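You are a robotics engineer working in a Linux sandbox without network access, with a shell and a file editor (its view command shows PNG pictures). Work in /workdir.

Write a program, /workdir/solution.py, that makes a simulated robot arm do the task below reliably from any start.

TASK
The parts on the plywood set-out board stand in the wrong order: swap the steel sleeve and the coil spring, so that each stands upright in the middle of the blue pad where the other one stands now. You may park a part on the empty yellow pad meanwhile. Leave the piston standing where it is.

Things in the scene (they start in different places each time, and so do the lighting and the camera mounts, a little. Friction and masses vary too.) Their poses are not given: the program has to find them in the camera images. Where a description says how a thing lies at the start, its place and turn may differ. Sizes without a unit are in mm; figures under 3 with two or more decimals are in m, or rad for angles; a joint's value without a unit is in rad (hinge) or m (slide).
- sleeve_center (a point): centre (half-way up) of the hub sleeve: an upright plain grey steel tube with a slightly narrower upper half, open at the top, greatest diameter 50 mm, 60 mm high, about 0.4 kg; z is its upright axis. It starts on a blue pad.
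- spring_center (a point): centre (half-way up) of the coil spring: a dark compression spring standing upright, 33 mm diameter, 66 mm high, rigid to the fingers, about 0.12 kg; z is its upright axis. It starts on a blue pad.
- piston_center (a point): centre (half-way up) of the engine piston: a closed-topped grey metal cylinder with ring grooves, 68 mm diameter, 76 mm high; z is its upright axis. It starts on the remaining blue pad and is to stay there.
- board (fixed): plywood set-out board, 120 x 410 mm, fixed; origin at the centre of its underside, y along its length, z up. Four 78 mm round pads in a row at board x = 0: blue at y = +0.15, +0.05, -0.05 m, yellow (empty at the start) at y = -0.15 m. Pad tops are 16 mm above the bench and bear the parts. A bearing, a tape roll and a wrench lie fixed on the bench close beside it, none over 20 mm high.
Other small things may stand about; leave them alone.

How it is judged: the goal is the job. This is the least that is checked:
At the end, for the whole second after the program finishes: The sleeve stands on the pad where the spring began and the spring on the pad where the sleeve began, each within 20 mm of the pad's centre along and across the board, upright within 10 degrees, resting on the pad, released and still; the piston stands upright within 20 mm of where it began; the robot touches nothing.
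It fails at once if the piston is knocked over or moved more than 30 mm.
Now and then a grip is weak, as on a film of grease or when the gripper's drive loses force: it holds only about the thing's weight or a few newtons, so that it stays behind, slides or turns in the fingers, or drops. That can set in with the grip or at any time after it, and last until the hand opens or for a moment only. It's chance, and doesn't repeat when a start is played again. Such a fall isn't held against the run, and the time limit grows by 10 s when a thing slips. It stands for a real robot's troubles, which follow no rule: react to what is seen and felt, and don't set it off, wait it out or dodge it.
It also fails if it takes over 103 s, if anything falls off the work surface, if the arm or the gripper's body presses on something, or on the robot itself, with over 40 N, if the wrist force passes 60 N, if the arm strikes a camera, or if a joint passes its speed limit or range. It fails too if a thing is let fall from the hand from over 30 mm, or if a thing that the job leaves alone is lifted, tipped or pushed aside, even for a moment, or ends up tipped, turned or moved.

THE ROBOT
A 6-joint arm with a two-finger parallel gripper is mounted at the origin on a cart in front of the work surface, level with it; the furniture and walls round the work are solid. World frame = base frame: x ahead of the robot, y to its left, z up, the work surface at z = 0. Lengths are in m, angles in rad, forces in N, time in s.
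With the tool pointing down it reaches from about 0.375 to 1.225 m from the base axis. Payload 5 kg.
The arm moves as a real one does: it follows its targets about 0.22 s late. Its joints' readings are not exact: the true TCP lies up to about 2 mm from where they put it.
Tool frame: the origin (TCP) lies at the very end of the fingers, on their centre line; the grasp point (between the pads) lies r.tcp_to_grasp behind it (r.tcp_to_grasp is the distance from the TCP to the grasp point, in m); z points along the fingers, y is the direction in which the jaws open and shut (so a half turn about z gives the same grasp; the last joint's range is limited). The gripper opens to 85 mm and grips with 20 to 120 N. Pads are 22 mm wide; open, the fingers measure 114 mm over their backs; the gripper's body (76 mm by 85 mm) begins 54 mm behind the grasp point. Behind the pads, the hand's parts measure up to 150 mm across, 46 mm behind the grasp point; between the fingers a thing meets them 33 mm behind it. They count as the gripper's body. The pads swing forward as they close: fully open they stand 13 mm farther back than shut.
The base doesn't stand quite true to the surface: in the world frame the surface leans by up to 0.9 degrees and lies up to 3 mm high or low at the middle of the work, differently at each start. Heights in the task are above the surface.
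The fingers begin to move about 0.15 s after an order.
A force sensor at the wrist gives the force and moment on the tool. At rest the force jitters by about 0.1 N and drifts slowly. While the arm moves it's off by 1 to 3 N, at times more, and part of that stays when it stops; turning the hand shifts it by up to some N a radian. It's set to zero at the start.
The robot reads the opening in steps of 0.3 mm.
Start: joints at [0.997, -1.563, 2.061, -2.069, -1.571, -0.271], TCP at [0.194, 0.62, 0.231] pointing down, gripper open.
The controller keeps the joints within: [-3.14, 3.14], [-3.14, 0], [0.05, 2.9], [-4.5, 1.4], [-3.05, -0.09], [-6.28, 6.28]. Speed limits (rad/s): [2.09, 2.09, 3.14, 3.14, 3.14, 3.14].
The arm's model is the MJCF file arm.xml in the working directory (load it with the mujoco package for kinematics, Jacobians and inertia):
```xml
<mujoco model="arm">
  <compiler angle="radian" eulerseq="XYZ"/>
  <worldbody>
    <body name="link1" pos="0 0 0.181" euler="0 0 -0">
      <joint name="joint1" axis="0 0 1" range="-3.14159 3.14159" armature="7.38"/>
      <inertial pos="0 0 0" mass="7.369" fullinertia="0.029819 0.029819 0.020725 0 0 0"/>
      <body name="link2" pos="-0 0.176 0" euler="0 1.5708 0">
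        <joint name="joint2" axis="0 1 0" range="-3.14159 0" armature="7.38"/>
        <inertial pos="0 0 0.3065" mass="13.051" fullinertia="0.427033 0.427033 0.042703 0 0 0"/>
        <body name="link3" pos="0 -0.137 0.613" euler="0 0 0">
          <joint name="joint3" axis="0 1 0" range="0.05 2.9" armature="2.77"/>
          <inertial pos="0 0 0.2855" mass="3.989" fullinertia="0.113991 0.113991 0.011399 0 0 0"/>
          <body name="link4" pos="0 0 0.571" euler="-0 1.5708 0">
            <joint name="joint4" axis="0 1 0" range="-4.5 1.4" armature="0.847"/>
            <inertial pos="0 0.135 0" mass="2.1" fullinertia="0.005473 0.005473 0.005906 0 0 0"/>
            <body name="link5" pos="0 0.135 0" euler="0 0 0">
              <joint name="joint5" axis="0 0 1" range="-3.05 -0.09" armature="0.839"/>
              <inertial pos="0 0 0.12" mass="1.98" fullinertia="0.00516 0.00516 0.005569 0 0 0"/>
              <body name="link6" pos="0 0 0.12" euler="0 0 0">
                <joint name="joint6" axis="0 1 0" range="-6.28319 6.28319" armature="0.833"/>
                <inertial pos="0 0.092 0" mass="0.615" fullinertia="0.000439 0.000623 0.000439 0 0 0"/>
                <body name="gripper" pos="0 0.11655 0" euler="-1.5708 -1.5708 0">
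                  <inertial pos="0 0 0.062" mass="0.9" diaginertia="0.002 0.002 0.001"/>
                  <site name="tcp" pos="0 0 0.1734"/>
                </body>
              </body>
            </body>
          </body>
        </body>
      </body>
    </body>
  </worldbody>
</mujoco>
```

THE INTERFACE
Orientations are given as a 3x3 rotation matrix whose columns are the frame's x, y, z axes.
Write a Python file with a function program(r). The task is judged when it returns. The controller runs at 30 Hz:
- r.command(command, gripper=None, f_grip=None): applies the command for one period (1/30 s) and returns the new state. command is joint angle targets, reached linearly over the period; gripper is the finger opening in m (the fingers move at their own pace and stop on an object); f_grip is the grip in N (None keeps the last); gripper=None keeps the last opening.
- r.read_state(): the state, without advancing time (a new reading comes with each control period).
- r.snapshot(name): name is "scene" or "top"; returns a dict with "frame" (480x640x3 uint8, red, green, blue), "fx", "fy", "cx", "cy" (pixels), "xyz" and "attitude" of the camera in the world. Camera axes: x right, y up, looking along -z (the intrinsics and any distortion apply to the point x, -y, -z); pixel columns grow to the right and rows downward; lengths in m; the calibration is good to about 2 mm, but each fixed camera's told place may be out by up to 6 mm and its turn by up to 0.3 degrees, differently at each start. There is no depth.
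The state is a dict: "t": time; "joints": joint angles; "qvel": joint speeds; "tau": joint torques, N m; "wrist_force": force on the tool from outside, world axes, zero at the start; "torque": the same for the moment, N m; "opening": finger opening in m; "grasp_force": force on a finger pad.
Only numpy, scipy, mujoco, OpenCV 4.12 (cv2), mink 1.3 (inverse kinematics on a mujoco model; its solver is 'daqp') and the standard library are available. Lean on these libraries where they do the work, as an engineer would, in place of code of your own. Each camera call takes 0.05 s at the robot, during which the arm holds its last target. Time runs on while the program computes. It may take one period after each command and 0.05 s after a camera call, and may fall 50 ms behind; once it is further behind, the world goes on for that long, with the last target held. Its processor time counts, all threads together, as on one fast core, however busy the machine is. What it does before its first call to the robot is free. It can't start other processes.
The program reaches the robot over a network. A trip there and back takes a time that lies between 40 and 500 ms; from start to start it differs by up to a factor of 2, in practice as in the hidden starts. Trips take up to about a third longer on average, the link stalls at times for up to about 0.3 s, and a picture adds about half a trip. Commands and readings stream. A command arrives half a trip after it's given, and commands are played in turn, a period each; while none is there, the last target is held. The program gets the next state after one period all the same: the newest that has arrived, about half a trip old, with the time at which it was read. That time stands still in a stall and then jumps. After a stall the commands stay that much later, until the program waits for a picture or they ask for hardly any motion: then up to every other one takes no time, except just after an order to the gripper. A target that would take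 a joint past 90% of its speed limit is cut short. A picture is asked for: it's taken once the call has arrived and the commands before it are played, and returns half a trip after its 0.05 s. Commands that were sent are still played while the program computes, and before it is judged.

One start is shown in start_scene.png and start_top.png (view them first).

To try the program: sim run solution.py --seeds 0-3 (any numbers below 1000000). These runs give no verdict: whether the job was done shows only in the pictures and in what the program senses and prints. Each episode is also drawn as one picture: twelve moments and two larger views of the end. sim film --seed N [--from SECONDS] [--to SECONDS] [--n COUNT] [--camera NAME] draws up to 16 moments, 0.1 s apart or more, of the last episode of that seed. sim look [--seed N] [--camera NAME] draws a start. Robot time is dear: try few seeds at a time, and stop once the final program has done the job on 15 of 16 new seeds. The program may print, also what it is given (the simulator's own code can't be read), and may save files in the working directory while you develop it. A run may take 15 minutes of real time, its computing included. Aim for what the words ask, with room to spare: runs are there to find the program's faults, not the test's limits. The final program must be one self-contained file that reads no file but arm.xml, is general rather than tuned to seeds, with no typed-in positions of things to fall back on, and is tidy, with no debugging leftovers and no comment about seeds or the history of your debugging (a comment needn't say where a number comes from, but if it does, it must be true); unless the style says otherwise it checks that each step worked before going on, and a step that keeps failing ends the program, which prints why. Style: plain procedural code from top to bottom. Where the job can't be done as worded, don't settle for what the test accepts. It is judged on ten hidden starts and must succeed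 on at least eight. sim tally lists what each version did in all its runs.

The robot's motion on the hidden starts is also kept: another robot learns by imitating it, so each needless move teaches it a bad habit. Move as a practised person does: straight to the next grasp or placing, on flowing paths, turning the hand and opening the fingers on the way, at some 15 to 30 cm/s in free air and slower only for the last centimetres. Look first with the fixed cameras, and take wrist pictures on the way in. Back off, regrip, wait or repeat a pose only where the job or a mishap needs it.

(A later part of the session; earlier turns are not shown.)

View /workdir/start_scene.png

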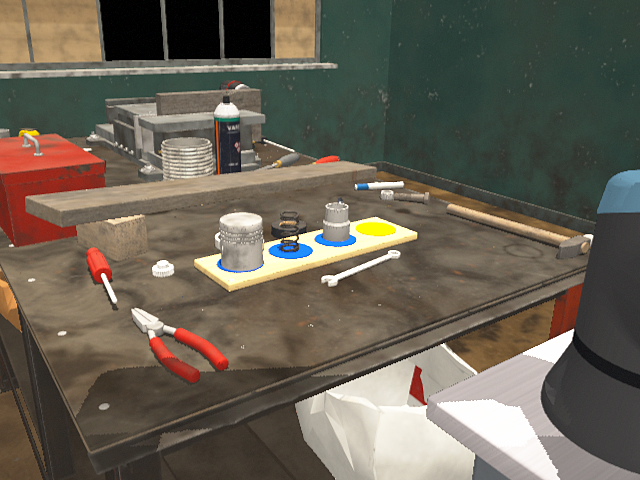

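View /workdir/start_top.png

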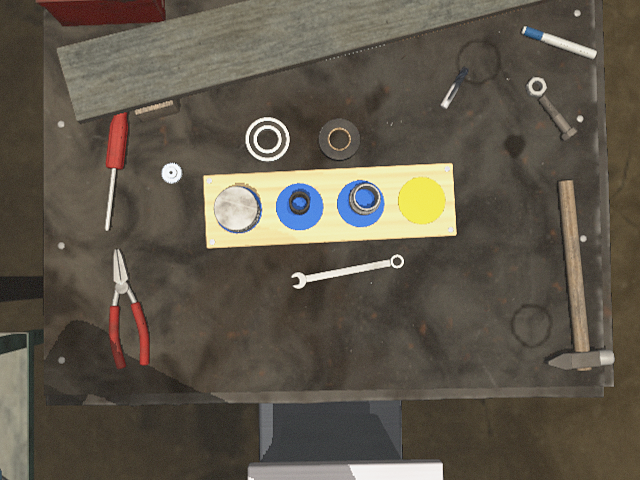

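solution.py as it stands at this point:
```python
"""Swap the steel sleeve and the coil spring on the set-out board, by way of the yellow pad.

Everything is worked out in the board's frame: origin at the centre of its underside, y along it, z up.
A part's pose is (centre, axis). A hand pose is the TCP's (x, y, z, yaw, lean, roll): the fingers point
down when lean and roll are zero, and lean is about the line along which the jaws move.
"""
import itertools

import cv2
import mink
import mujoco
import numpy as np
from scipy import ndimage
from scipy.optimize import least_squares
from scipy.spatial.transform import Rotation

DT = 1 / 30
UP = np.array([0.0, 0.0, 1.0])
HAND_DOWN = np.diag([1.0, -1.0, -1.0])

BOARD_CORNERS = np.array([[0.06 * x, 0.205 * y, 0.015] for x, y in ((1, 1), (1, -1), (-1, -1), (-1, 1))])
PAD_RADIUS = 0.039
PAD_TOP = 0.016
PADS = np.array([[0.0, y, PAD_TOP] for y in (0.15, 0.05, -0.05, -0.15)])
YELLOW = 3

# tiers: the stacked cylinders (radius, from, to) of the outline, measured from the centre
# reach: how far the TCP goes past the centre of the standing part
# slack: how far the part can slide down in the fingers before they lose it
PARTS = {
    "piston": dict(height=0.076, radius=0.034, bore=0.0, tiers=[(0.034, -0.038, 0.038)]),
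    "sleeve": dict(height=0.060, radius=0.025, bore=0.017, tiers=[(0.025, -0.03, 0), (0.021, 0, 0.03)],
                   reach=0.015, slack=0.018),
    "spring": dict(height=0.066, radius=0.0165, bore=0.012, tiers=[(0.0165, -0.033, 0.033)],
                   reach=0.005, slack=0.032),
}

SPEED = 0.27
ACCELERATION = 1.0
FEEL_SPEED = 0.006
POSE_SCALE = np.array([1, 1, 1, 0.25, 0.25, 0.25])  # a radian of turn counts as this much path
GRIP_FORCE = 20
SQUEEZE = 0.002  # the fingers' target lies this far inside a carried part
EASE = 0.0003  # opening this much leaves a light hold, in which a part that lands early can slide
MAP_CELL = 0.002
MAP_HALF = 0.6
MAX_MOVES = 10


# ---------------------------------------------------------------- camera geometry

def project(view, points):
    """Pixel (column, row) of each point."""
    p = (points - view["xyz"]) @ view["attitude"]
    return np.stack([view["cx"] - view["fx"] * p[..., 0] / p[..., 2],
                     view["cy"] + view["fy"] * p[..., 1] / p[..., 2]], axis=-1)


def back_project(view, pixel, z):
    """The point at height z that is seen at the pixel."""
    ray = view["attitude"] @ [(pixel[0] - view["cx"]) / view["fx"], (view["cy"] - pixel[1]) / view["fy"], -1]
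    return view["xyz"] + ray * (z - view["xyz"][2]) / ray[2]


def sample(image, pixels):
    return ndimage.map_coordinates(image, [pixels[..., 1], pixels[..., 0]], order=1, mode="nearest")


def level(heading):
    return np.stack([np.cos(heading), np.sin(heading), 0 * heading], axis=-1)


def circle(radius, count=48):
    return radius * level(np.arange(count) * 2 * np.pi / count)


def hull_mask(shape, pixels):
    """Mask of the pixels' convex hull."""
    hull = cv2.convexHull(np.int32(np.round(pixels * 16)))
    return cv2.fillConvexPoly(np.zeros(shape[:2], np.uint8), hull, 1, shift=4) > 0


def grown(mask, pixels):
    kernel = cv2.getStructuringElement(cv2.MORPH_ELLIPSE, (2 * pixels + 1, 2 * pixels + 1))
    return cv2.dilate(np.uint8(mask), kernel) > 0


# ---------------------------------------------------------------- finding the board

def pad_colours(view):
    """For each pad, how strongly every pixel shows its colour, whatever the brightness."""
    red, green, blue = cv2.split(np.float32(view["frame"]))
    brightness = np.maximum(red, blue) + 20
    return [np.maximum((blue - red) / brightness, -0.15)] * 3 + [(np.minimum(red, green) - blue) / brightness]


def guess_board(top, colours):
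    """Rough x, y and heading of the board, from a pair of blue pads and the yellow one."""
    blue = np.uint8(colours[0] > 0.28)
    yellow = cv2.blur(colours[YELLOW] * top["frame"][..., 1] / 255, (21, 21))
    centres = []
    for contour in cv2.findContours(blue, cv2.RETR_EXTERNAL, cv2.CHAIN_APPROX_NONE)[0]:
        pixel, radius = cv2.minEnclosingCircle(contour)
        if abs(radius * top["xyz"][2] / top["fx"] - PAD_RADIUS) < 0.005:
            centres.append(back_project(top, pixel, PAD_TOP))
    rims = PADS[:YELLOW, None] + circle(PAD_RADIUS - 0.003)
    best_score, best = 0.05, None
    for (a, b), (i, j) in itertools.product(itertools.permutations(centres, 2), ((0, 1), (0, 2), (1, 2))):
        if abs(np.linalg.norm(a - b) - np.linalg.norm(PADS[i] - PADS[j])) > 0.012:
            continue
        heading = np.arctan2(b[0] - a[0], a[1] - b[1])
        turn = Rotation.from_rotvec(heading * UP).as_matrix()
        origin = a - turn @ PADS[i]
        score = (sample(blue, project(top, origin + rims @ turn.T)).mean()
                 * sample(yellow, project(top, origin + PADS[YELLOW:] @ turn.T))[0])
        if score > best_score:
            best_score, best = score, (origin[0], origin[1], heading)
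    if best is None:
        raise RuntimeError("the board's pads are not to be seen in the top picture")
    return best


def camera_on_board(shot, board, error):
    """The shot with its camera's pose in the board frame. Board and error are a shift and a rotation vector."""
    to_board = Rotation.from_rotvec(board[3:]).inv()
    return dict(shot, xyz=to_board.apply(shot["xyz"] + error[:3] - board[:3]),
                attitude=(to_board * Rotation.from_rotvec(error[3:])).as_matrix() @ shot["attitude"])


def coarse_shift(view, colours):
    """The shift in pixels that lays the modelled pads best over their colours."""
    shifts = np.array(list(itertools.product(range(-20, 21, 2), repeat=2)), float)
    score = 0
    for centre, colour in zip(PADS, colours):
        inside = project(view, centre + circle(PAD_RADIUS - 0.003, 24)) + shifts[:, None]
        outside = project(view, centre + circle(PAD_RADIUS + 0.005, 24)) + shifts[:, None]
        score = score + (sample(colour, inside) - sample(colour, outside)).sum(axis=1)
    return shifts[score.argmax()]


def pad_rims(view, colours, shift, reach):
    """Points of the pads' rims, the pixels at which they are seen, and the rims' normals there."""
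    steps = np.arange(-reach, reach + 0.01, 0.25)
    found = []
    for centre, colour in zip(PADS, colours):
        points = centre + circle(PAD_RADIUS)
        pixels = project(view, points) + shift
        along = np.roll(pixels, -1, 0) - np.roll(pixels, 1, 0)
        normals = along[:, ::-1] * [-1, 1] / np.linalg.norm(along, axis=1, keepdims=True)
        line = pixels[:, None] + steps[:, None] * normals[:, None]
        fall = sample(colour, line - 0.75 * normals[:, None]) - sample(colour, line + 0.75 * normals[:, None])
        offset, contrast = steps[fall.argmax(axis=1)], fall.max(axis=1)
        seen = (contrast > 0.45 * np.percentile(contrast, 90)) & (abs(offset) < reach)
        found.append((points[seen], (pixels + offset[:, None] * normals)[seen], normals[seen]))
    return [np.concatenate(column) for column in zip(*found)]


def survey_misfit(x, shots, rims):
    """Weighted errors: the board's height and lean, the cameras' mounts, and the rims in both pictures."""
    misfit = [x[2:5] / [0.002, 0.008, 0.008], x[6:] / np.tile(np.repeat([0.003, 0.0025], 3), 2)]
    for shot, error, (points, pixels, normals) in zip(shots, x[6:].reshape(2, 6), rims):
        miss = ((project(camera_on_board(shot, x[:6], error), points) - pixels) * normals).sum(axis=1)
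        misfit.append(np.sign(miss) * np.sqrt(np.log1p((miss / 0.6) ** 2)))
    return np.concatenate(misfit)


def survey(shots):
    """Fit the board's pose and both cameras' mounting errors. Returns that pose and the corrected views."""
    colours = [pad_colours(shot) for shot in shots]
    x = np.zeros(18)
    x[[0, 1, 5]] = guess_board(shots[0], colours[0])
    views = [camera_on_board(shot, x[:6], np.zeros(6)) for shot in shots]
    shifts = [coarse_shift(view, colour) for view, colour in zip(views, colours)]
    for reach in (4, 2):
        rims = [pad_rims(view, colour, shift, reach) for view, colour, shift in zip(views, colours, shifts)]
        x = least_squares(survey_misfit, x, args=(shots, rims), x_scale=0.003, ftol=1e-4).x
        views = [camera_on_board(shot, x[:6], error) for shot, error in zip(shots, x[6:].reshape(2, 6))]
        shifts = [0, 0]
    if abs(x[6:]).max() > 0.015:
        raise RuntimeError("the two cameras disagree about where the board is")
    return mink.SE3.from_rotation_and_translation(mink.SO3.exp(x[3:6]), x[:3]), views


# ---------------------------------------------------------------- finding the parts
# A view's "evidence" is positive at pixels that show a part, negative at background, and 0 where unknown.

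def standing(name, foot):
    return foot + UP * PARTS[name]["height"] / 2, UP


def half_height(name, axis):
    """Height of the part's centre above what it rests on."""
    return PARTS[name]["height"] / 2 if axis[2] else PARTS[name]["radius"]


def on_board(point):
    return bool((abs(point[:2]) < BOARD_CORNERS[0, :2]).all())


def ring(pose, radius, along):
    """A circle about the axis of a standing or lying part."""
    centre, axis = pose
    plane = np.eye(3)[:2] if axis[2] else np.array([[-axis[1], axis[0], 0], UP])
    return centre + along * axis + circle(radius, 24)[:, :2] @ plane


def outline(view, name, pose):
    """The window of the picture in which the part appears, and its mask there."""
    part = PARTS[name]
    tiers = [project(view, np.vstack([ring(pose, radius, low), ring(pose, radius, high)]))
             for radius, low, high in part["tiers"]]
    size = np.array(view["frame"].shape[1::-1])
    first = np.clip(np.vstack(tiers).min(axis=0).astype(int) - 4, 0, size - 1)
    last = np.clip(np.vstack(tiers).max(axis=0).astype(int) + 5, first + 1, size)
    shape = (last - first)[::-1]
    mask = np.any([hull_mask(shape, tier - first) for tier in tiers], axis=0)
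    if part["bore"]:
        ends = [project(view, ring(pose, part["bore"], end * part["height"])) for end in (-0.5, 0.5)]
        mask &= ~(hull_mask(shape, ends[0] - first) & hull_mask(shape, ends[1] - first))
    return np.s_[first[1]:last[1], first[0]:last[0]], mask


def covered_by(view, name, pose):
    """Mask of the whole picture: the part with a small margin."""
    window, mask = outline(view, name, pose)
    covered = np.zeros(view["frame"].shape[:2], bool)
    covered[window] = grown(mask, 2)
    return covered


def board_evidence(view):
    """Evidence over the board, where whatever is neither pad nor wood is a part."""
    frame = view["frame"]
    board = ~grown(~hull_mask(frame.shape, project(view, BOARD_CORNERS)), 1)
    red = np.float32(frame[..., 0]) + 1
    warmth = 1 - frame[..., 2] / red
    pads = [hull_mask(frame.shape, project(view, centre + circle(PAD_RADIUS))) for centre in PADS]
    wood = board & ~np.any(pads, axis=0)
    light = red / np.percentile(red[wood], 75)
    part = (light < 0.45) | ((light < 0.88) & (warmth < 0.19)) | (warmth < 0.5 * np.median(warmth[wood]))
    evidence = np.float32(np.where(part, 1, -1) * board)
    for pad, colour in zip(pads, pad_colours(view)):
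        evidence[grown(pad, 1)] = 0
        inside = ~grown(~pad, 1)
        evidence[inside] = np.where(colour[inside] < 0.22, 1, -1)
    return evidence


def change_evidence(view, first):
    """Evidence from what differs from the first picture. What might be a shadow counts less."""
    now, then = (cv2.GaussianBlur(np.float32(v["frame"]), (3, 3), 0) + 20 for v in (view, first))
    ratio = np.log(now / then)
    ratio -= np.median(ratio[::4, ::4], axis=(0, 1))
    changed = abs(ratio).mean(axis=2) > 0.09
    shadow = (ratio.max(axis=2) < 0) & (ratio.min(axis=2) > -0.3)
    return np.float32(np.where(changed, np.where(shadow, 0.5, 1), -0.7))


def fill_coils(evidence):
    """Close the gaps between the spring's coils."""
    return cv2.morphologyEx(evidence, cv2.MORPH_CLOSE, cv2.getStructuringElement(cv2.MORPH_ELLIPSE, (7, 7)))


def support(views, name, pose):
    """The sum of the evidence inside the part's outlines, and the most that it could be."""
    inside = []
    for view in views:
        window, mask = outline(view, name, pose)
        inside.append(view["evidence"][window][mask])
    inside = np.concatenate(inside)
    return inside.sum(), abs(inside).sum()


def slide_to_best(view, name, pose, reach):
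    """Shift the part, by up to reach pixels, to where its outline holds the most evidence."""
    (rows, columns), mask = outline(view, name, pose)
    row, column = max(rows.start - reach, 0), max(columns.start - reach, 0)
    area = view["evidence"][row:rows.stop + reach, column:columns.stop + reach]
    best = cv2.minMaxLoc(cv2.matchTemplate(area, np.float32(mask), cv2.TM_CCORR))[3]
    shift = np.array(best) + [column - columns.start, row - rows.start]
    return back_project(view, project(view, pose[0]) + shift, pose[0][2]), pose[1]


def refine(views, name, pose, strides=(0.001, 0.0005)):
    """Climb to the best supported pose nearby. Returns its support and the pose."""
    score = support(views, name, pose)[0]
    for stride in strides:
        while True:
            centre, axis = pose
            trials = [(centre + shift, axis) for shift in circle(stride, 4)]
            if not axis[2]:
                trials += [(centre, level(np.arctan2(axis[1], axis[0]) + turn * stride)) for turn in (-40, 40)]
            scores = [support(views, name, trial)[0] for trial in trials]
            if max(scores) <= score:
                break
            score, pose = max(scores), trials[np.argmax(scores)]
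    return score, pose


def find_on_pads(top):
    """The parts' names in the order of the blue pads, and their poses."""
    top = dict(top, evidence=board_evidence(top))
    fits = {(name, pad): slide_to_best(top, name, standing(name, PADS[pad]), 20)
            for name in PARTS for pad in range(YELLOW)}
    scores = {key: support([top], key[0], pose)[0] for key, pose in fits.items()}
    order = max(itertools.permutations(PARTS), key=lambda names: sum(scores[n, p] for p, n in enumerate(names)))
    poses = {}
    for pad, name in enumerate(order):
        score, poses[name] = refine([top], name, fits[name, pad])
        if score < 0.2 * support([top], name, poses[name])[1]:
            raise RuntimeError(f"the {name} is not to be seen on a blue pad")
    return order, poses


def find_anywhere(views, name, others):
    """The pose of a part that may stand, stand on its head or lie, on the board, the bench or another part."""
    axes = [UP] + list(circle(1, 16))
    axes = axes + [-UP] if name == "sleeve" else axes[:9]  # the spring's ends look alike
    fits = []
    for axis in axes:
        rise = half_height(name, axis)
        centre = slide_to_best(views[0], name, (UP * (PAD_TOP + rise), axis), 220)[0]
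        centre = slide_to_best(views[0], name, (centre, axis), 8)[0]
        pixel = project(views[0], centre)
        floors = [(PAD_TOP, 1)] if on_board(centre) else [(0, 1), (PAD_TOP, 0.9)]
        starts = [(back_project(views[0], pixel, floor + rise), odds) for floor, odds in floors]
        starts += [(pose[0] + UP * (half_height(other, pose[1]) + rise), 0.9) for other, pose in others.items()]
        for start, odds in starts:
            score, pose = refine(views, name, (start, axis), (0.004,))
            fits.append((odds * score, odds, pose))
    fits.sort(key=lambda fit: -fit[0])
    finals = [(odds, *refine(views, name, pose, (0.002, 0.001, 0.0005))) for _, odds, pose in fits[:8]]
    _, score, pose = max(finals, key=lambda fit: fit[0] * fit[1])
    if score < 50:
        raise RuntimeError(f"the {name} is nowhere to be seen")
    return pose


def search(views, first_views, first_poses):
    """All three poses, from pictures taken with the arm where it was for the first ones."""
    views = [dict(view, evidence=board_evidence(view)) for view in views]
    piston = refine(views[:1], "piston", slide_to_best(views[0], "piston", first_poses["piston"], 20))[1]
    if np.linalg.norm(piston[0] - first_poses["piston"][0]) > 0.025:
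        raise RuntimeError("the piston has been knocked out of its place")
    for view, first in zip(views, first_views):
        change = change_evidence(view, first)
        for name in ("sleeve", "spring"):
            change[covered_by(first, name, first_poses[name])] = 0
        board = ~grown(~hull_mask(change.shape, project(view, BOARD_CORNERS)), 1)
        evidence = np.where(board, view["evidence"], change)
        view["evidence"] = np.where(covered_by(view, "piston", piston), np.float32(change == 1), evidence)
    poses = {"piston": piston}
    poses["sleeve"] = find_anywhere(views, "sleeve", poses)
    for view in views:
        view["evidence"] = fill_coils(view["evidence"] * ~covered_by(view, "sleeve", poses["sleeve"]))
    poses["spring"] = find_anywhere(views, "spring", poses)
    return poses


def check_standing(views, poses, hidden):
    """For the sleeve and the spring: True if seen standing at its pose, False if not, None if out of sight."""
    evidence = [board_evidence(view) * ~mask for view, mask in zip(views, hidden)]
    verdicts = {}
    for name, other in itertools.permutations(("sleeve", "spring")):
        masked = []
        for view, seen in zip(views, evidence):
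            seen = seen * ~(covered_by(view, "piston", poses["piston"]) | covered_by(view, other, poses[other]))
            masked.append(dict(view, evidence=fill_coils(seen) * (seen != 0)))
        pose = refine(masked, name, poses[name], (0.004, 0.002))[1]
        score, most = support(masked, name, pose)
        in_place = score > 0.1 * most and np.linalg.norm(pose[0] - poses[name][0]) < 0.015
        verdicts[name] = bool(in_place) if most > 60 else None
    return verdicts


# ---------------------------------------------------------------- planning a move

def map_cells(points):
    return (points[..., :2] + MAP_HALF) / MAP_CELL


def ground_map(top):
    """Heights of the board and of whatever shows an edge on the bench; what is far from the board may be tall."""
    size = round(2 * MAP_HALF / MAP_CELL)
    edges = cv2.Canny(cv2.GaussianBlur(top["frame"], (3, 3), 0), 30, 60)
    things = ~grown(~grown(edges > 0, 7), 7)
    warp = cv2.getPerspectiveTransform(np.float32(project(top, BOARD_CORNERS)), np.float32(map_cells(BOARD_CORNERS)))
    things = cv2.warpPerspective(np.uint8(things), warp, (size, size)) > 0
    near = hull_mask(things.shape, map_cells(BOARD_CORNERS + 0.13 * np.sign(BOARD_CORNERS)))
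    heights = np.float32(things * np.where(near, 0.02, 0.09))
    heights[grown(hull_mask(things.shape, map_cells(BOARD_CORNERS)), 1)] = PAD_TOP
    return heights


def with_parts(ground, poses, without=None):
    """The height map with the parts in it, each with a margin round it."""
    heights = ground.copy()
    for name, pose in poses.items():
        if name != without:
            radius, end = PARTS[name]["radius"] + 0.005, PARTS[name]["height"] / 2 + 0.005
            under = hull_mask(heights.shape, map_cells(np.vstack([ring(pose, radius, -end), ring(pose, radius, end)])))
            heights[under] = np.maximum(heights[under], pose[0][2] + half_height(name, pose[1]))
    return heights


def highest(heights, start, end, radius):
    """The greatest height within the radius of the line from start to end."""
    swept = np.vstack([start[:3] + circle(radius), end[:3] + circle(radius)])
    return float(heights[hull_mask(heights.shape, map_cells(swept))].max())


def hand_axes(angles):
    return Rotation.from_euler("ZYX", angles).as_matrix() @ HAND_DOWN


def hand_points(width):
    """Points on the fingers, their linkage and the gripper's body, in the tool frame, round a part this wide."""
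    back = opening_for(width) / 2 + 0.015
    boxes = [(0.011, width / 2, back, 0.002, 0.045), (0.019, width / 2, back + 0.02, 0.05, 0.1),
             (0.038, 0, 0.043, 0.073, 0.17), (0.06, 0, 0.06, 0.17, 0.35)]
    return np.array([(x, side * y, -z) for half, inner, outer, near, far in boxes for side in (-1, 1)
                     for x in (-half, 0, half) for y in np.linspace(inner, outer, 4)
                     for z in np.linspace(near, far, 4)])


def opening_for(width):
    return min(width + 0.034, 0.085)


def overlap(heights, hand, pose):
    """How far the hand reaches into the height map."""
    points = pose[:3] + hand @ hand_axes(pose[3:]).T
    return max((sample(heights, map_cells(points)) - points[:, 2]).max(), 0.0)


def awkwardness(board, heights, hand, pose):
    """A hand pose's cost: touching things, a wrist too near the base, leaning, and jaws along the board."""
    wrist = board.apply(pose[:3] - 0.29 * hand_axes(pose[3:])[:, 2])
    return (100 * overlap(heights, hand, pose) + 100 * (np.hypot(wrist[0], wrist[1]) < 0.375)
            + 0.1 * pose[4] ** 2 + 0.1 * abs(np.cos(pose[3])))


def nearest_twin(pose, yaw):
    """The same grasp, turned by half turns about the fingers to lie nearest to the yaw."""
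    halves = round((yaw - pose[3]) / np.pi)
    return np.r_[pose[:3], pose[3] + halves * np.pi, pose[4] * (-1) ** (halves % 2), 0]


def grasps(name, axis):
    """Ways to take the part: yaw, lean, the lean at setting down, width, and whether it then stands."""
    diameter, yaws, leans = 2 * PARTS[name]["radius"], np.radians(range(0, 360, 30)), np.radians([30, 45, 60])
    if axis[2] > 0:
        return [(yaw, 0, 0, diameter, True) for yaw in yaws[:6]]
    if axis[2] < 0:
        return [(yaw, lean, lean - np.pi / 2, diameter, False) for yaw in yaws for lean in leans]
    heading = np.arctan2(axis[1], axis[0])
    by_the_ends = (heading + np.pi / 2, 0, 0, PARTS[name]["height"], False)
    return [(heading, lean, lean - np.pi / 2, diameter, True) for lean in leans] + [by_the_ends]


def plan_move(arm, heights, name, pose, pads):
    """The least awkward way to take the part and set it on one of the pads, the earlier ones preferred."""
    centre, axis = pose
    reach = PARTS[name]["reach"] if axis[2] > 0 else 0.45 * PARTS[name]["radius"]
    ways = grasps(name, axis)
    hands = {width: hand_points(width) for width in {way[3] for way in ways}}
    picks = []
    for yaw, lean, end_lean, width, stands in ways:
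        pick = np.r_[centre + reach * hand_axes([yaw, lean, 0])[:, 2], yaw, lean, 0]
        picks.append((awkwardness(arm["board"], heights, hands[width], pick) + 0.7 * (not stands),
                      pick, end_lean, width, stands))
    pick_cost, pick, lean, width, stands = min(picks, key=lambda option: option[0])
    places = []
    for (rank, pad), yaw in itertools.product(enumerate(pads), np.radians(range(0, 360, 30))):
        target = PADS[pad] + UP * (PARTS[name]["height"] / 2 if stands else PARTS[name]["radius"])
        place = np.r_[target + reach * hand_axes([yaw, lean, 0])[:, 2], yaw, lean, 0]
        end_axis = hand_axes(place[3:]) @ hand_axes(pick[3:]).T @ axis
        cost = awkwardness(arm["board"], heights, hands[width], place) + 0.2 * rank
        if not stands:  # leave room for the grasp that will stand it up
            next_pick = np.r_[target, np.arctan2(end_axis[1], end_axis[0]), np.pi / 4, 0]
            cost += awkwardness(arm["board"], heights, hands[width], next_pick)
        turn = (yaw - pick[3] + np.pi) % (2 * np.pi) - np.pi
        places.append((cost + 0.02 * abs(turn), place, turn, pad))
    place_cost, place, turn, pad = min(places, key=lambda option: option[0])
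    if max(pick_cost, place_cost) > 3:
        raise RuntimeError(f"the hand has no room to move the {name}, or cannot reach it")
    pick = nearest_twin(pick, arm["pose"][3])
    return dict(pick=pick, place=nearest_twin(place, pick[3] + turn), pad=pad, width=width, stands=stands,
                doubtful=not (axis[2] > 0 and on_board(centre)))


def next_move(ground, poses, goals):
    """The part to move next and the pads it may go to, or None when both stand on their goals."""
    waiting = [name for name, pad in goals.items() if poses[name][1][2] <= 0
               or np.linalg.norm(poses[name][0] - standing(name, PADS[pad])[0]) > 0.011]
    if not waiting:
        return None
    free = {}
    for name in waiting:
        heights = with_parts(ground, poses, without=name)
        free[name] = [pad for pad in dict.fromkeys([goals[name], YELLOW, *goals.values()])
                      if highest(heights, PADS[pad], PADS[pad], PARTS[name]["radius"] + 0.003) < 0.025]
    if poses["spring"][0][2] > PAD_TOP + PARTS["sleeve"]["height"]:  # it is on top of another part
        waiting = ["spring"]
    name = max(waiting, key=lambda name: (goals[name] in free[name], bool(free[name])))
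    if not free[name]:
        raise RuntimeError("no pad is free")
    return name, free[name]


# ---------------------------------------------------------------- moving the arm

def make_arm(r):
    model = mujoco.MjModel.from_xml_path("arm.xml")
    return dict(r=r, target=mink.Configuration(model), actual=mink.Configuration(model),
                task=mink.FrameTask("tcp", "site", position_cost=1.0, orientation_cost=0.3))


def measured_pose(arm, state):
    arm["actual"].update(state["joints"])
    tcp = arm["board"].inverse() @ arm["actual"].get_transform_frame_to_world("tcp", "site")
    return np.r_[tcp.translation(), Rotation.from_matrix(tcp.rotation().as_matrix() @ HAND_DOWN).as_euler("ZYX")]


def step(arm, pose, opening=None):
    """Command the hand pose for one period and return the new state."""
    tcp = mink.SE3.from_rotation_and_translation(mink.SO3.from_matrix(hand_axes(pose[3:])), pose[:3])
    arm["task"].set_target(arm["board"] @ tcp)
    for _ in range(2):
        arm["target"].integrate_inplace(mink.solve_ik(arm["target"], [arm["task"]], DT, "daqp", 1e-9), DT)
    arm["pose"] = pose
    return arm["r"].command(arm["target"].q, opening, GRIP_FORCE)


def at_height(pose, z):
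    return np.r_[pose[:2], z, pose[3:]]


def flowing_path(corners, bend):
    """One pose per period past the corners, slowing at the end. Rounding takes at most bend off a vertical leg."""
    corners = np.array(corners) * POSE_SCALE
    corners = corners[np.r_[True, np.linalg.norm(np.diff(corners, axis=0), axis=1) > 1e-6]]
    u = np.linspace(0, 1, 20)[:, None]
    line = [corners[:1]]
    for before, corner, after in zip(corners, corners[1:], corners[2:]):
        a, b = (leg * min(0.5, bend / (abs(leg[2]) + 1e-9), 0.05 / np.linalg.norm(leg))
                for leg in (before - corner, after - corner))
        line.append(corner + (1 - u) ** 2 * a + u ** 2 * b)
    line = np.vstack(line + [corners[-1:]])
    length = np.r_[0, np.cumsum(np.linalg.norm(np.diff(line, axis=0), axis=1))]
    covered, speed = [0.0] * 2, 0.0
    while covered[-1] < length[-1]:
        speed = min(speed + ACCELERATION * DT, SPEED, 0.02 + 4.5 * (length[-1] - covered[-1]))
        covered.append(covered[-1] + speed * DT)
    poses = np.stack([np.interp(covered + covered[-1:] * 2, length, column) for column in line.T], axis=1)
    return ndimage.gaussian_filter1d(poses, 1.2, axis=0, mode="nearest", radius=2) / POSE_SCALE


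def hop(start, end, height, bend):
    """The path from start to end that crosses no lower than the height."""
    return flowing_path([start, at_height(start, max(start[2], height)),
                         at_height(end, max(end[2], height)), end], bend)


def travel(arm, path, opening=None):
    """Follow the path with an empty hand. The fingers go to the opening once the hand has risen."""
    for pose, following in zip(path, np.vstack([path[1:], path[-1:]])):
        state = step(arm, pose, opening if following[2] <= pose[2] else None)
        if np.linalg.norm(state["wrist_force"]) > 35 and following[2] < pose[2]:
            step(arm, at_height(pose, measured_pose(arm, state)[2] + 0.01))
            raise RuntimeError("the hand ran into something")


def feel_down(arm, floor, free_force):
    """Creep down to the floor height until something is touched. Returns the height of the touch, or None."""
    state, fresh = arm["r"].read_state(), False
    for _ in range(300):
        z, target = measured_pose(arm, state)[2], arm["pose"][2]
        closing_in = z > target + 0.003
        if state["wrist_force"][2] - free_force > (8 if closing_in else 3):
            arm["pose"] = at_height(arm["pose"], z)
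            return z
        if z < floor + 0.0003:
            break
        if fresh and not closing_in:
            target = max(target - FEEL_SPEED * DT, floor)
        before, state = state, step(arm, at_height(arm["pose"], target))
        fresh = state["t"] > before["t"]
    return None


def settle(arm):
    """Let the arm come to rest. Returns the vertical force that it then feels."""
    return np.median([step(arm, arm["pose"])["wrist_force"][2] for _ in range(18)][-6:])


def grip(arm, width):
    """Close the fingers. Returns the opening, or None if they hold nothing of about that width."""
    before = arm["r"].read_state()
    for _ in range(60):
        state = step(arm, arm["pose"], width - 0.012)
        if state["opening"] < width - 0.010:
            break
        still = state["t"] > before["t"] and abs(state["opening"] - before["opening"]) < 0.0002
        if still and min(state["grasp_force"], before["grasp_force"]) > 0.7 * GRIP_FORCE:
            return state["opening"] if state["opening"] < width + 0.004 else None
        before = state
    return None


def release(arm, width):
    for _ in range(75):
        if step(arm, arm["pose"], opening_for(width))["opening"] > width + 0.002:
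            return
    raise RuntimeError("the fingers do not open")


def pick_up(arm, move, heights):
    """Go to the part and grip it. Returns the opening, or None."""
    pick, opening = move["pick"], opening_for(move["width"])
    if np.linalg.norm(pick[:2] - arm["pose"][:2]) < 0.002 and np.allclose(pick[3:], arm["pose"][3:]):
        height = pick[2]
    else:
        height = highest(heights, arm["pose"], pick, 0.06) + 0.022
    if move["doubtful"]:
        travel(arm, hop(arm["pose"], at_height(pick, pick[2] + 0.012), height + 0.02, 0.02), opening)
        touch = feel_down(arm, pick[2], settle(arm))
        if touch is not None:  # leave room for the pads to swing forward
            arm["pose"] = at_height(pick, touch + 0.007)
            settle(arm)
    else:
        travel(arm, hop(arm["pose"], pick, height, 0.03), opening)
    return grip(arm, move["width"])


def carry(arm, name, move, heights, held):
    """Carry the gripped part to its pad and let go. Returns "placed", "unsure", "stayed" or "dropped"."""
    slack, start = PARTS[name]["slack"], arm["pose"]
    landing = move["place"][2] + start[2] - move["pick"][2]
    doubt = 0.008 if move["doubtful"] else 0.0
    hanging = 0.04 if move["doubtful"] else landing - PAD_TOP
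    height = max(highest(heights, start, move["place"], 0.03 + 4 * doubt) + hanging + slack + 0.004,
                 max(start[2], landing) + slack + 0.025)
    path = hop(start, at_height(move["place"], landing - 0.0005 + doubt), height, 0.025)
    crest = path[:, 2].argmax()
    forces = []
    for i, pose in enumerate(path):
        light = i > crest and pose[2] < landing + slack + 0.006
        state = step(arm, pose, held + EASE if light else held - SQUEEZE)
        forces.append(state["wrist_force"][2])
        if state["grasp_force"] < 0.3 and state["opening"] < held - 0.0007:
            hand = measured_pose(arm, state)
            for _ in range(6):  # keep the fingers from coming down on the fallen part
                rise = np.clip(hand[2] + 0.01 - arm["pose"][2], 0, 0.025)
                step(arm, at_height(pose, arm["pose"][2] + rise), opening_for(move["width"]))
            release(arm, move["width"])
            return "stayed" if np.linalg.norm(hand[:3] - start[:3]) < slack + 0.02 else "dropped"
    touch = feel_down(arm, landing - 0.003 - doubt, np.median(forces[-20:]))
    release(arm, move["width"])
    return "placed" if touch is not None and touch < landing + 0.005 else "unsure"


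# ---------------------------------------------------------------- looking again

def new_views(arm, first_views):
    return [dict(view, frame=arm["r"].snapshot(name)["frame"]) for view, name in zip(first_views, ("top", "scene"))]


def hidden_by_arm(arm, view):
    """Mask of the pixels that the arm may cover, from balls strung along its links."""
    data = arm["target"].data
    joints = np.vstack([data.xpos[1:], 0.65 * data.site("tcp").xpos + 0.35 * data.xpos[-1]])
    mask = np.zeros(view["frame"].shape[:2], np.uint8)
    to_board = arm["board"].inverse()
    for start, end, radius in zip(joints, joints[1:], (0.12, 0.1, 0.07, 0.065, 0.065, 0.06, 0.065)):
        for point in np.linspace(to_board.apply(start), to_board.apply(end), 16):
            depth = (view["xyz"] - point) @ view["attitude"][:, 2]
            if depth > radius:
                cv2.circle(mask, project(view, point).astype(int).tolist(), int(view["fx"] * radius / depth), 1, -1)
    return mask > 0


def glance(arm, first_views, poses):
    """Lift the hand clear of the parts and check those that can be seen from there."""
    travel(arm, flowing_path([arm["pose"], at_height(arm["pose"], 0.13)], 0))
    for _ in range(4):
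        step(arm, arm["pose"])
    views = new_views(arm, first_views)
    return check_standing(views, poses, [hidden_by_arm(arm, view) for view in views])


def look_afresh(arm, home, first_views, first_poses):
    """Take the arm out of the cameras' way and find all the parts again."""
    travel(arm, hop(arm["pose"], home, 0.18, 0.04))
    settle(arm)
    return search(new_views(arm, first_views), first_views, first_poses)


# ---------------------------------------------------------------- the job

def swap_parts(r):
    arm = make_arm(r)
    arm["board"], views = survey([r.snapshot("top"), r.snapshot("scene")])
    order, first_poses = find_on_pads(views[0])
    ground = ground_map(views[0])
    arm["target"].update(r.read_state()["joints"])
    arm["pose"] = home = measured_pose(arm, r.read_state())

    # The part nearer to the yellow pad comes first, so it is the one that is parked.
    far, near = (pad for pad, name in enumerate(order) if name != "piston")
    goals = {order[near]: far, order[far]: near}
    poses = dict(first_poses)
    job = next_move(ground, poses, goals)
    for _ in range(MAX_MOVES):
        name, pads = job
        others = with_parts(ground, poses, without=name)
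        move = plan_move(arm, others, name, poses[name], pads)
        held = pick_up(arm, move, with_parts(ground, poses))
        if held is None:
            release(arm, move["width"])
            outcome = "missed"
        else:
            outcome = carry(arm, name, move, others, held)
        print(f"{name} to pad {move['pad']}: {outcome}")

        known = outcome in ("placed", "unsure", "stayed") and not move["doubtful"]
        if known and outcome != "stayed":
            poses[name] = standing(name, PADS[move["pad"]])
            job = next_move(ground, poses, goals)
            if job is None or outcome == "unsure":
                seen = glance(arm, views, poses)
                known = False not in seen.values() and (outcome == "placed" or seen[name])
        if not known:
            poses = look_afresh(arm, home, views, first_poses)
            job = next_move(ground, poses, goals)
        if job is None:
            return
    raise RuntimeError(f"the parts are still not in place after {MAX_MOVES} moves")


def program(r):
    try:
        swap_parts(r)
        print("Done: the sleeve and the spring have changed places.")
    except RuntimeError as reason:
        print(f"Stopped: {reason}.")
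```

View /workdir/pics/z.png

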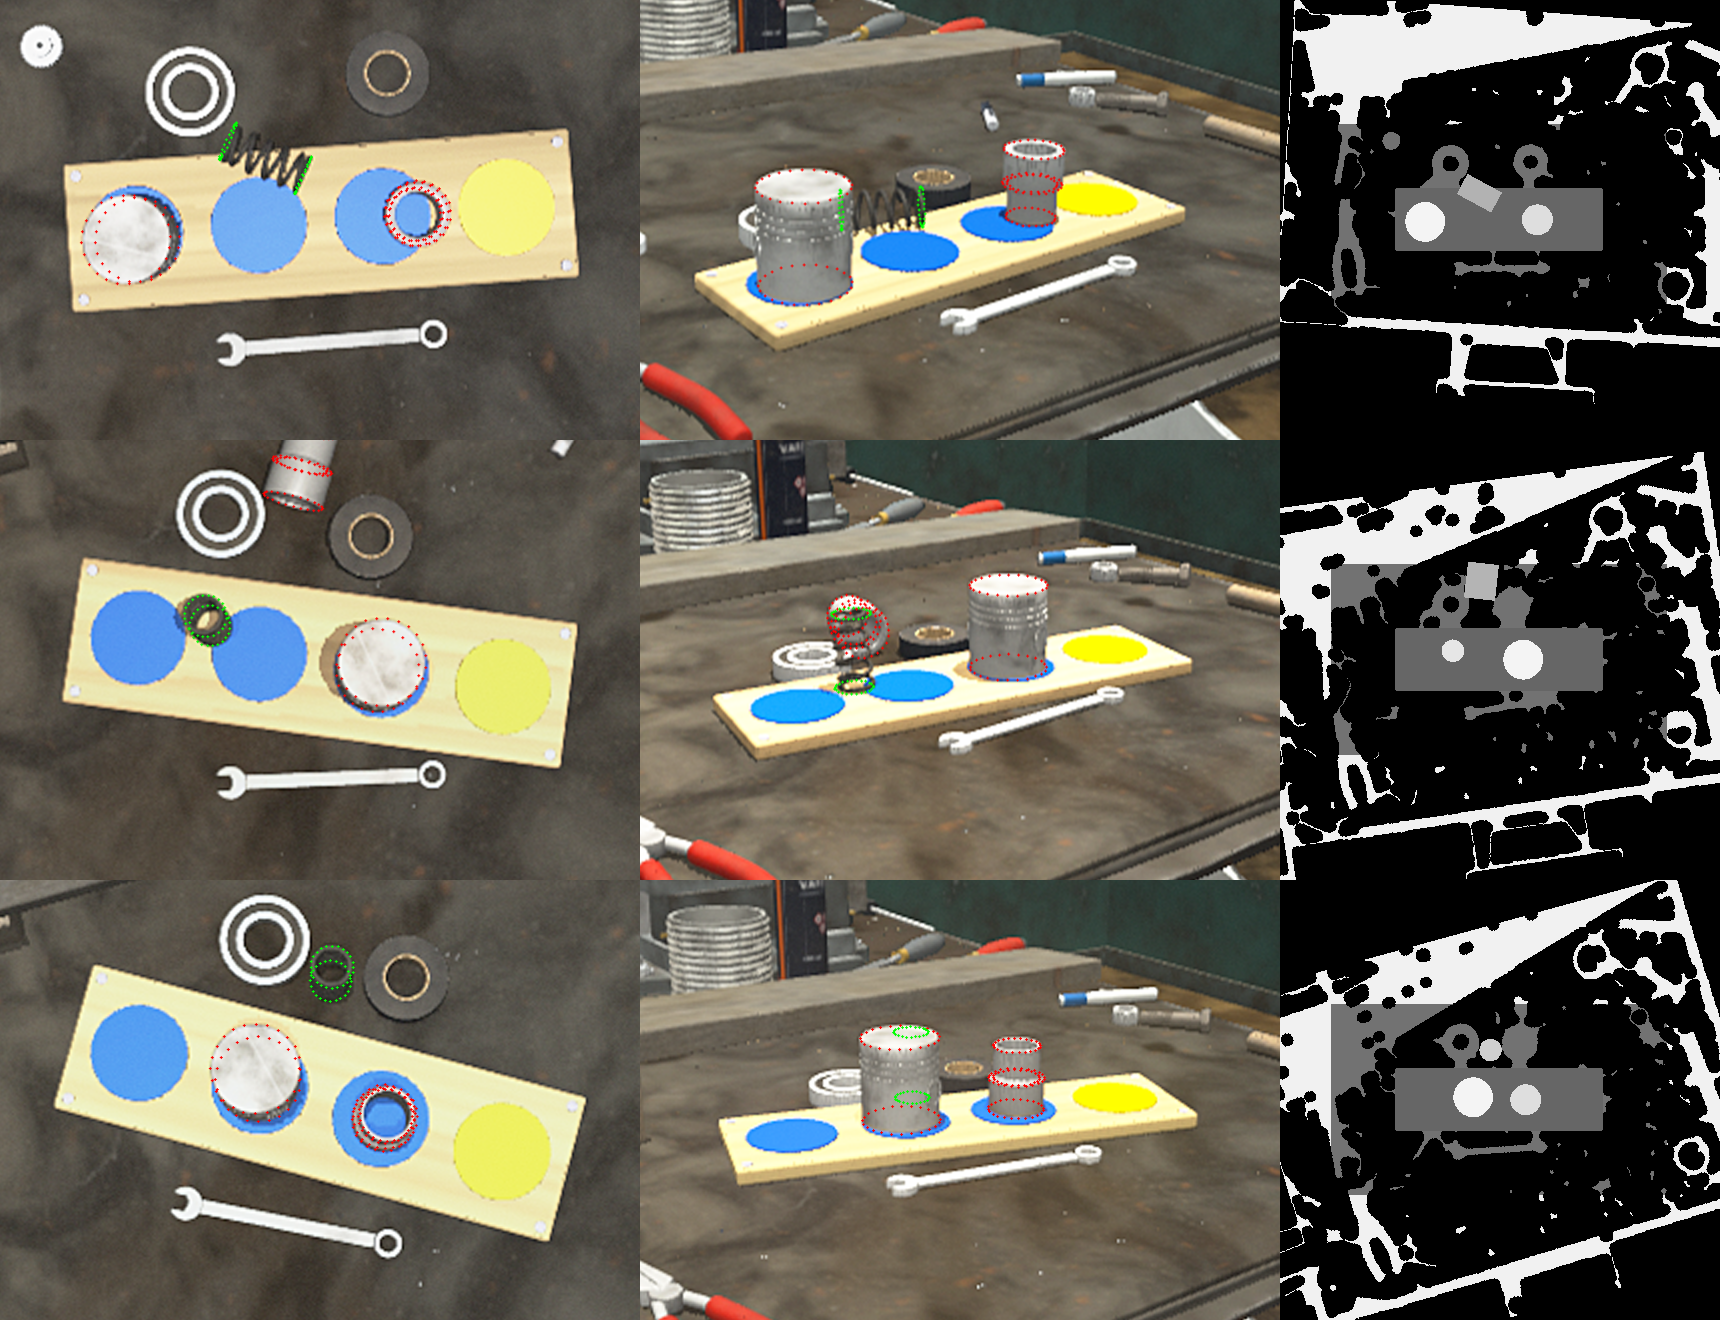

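```bash
cd /workdir; python - <<'E'
s=open('solution.py').read()
s=s.replace("cv2.Canny(cv2.GaussianBlur(top[\"frame\"], (3, 3), 0), 30, 60)","cv2.Canny(cv2.GaussianBlur(top[\"frame\"], (3, 3), 0), 55, 100)")
s=s.replace("""    tiers = [project(view, np.vstack([ring(pose, radius, low), ring(pose, radius, high)]))
""","""    rim = 0.0008  # a filled polygon comes out about half a pixel too large
    tiers = [project(view, np.vstack([ring(pose, radius - rim, low), ring(pose, radius - rim, high)]))
""").replace('ring(pose, part["bore"], end','ring(pose, part["bore"] - rim, end')
open('solution.py','w').write(s)
E
OMP_NUM_THREADS=1 python t7.py | cut -c1-220
cat > harness.py <<'E'


_program = program
def program(r):
    import pickle, time
    G=globals(); log=[]; pics=[]; A={}; n={'carry':0,'i':0,'on':False}
    rng=np.random.default_rng()
    drop_at=int(rng.uniform(*DROP[1:])) if DROP else None
    class W:
        def read_state(s): return r.read_state()
        def snapshot(s,name): p=r.snapshot(name); pics.append(p); return p
        def command(s,q,g=None,f=None):
            if n['on']:
                n['i']+=1
                if DROP and n['carry']==DROP[0] and drop_at<=n['i']<drop_at+5 and g: g=g+.006
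            st=r.command(q,g,f); a=A['arm']
            log.append(dict(st,cmd=a['pose'].copy(),p=measured_pose(a,st)[:3],g=g,q=np.array(q))); return st
    def wrap(name,after):
        f=G[name]
        def g(*a):
            if name=='carry': n.update(carry=n['carry']+1,i=0,on=True,k=len(log))
            out=f(*a); after(a,out); return out
        G[name]=g
    R=lambda x,k=1e3:np.round(np.array(x)*k).astype(int).tolist()
    wrap('make_arm',lambda a,o:A.update(arm=o))
    wrap('find_on_pads',lambda a,o:print(o[0]))
    def c(a,o):
        n['on']=False; L=log[n['k']:]
        print('   t %.1f held %.1f light %.1f Fmax %.0f'%(L[-1]['t'],a[4]*1e3,L[-5]['grasp_force'],max(l['wrist_force'][2] for l in L[12:] or L)),'touch %.1f'%((L[-1]['cmd'][2]-a[2]['place'][2])*1e3),end=' ')
    wrap('carry',c)
    wrap('check_standing',lambda a,o:print('   glance',o))
    wrap('search',lambda a,o:print('   search',{k:(R(p[0]),R(p[1],10)) for k,p in o.items()}))
    wrap('plan_move',lambda a,o:o['doubtful'] and print('   plan',R(o['pick'][3:5],57.3),R(o['place'][3:5],57.3),o['width'],o['stands']))
    try: _program(W())
    finally:
        name='data/h%d_%d.pkl'%(A['arm']['board'].translation()[0]*1e4,rng.integers(1000)); print(name)
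        pickle.dump(dict(log=log,pics=pics),open(name,'wb'))
E
cat > mk.sh <<'E'
(cat solution.py; echo "DROP=$1"; cat harness.py) > dev.py
E
sh mk.sh None; sim run dev.py --seeds 0-2
```

```text
0 [487.8 -33.   -2.6] True [('sleeve', array([ 0.6, -0.1]), '0.62'), ('piston', array([ 0., -0.]), '0.98'), ('spring', array([-0.3, -0. ]), '0.66')] 0.11
1 [554.5 -29.4  -0.4] True [('spring', array([-0.2, -0.4]), '0.66'), ('sleeve', array([-0.2, -0.4]), '0.72'), ('piston', array([-0.3,  0. ]), '0.99')] 0.09
2 [558.9  58.3  -1.4] True [('piston', array([-0.7, -0.5]), '0.96'), ('sleeve', array([-0.2,  0.6]), '0.71'), ('spring', array([-0. , -0.5]), '0.65')] 0.09
3 [487.1  51.   -1.4] True [('piston', array([-0.6, -0.5]), '0.98'), ('spring', array([-0.2,  0.1]), '0.51'), ('sleeve', array([ 0.3, -1. ]), '0.65')] 0.09
4 [591.1  30.5  -1.2] True [('sleeve', array([ 0.3, -0. ]), '0.71'), ('piston', array([0.1, 0. ]), '0.97'), ('spring', array([-1.6,  0. ]), '0.59')] 0.09
5 [570.7  27.3  -2.6] True [('spring', array([-0.1, -0.9]), '0.61'), ('sleeve', array([ 0.3, -0.1]), '0.67'), ('piston', array([-1.6, -0.2]), '0.97')] 0.09
6 [543.5 -21.6   1. ] True [('piston', array([-0.1,  0. ]), '0.98'), ('sleeve', array([ 0. , -0.4]), '0.75'), ('spring', array([-0.3, -0.3]), '0.75')] 0.08
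7 [516.9  36.9  -1.1] True [('piston', array([-0.5, -0.3]), '0.95'), ('spring', array([ 1.3, -0.2]), '0.37'), ('sleeve', array([-1. ,  0.2]), '0.64')] 0.09
8 [568.9 113.5  -0.4] True [('piston', array([-0.3, -0.8]), '0.96'), ('sleeve', array([-0. ,  0.6]), '0.77'), ('spring', array([0.5, 0.4]), '0.62')] 0.10
9 [569.3  40.2  -2.1] True [('sleeve', array([-0.1, -0.5]), '0.75'), ('spring', array([-0.2,  0.6]), '0.69'), ('piston', array([-0.1, -0.2]), '0.98')] 0.09
10 [577.7 -39.9  -1.1] True [('piston', array([-0. , -0.3]), '0.98'), ('sleeve', array([0.3, 0.6]), '0.75'), ('spring', array([-0.5,  0.7]), '0.77')] 0.09
11 [498.1  -1.   -2.6] True [('spring', array([0.1, 1.9]), '0.50'), ('piston', array([-0.3,  0.2]), '0.97'), ('sleeve', array([-0.1,  0.4]), '0.74')] 0.09
12 [472.3  -8.9  -0.7] True [('sleeve', array([ 0.2, -0.3]), '0.68'), ('piston', array([-0.1,  0.1]), '0.98'), ('spring', array([0.5, 0.3]), '0.54')] 0.09
13 [561.2  20.3  -0.2] True [('sleeve', array([-0.2,  0.4]), '0.76'), ('spring', array([ 0.3, -0.2]), '0.67'), ('piston', array([ 0.3, -0.7]), '0.99')] 0.09
14 [565.9 -14.7  -0.7] True [('piston', array([-0.2, -0.3]), '0.99'), ('sleeve', array([-0.1,  0.3]), '0.71'), ('spring', array([ 0.3, -0.2]), '0.64')] 0.09
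15 [577.3  75.2  -2. ] True [('spring', array([ 0.1, -0. ]), '0.73'), ('sleeve', array([-0.4,  0.1]), '0.75'), ('piston', array([ 0.4, -0. ]), '0.99')] 0.09
data/drop4870.pkl {'piston': (array([ -4.8, 148.8,  54. ]), array([0., 0., 1.])), 'sleeve': (array([ -0.7, -75.9,  46. ]), array([-0., -0., -1.])), 'spring': (array([52.1, 40.8, 32.5]), array([0.5, 0.9, 0. ]))} 1.0317032
data/drop5706.pkl {'piston': (array([ -1.4, -46.9,  54. ]), array([0., 0., 1.])), 'sleeve': (array([156.8,  35.1,  25. ]), array([ 1. , -0.1, -0. ])), 'spring': (array([18. , 92.7, 49. ]), array([0., 0., 1.]))} 1.3899650
data/drop5911.pkl {'piston': (array([ 4.7, 53.2, 54. ]), array([0., 0., 1.])), 'sleeve': (array([ -1. , -52.4,  46. ]), array([0., 0., 1.])), 'spring': (array([99.7, 17.4, 33. ]), array([0., 0., 1.]))} 1.0945347460000008
seed 0: ran (21.07 s, 0.05 s of it while the program computed)
  peaks (forces smoothed over 0.04 s; joint_speed as a share of its limit): {'wrist_N': 20.23, 'joint_speed': 0.26}
  printed:
    ('spring', 'sleeve', 'piston')
       t 7.5 held 48.5 light 12.6 Fmax 18 touch 0.2 sleeve to pad 3: placed
       t 12.4 held 32.6 light 11.8 Fmax 19 touch 0.2 spring to pad 1: placed
       t 18.0 held 48.5 light 12.4 Fmax 20 touch 0.5 sleeve to pad 0: placed
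       glance {'sleeve': True, 'spring': True}
    Done: the sleeve and the spring have changed places.
    data/h5544_678.pkl
seed 1: ran (20.37 s)
  peaks (forces smoothed over 0.04 s; joint_speed as a share of its limit): {'wrist_N': 23.21, 'joint_speed': 0.31}
  printed:
    ('sleeve', 'piston', 'spring')
       t 6.7 held 32.6 light 12.3 Fmax 19 touch 0.3 spring to pad 3: placed
       t 12.3 held 48.5 light 14.3 Fmax 20 touch 0.1 sleeve to pad 2: placed
       t 17.5 held 32.6 light 13.0 Fmax 24 touch 0.0 spring to pad 0: placed
       glance {'sleeve': True, 'spring': True}
    Done: the sleeve and the spring have changed places.
    data/h4878_71.pkl
seed 2: ran (18.77 s)
  peaks (forces smoothed over 0.04 s; joint_speed as a share of its limit): {'wrist_N': 23.01, 'joint_speed': 0.28}
  printed:
    ('piston', 'sleeve', 'spring')
       t 6.6 held 32.6 light 12.2 Fmax 24 touch 0.3 spring to pad 3: placed
       t 11.0 held 48.5 light 13.0 Fmax 19 touch 0.2 sleeve to pad 2: placed
       t 15.7 held 32.6 light 11.9 Fmax 21 touch 0.3 spring to pad 1: placed
       glance {'sleeve': True, 'spring': True}
    Done: the sleeve and the spring have changed places.
    data/h5589_230.pkl
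seed 0 drawn, picture: /workdir/pics/film_34_0.png
seed 1 drawn, picture: /workdir/pics/film_34_1.png
seed 2 drawn, picture: /workdir/pics/film_34_2.png
3 run
```

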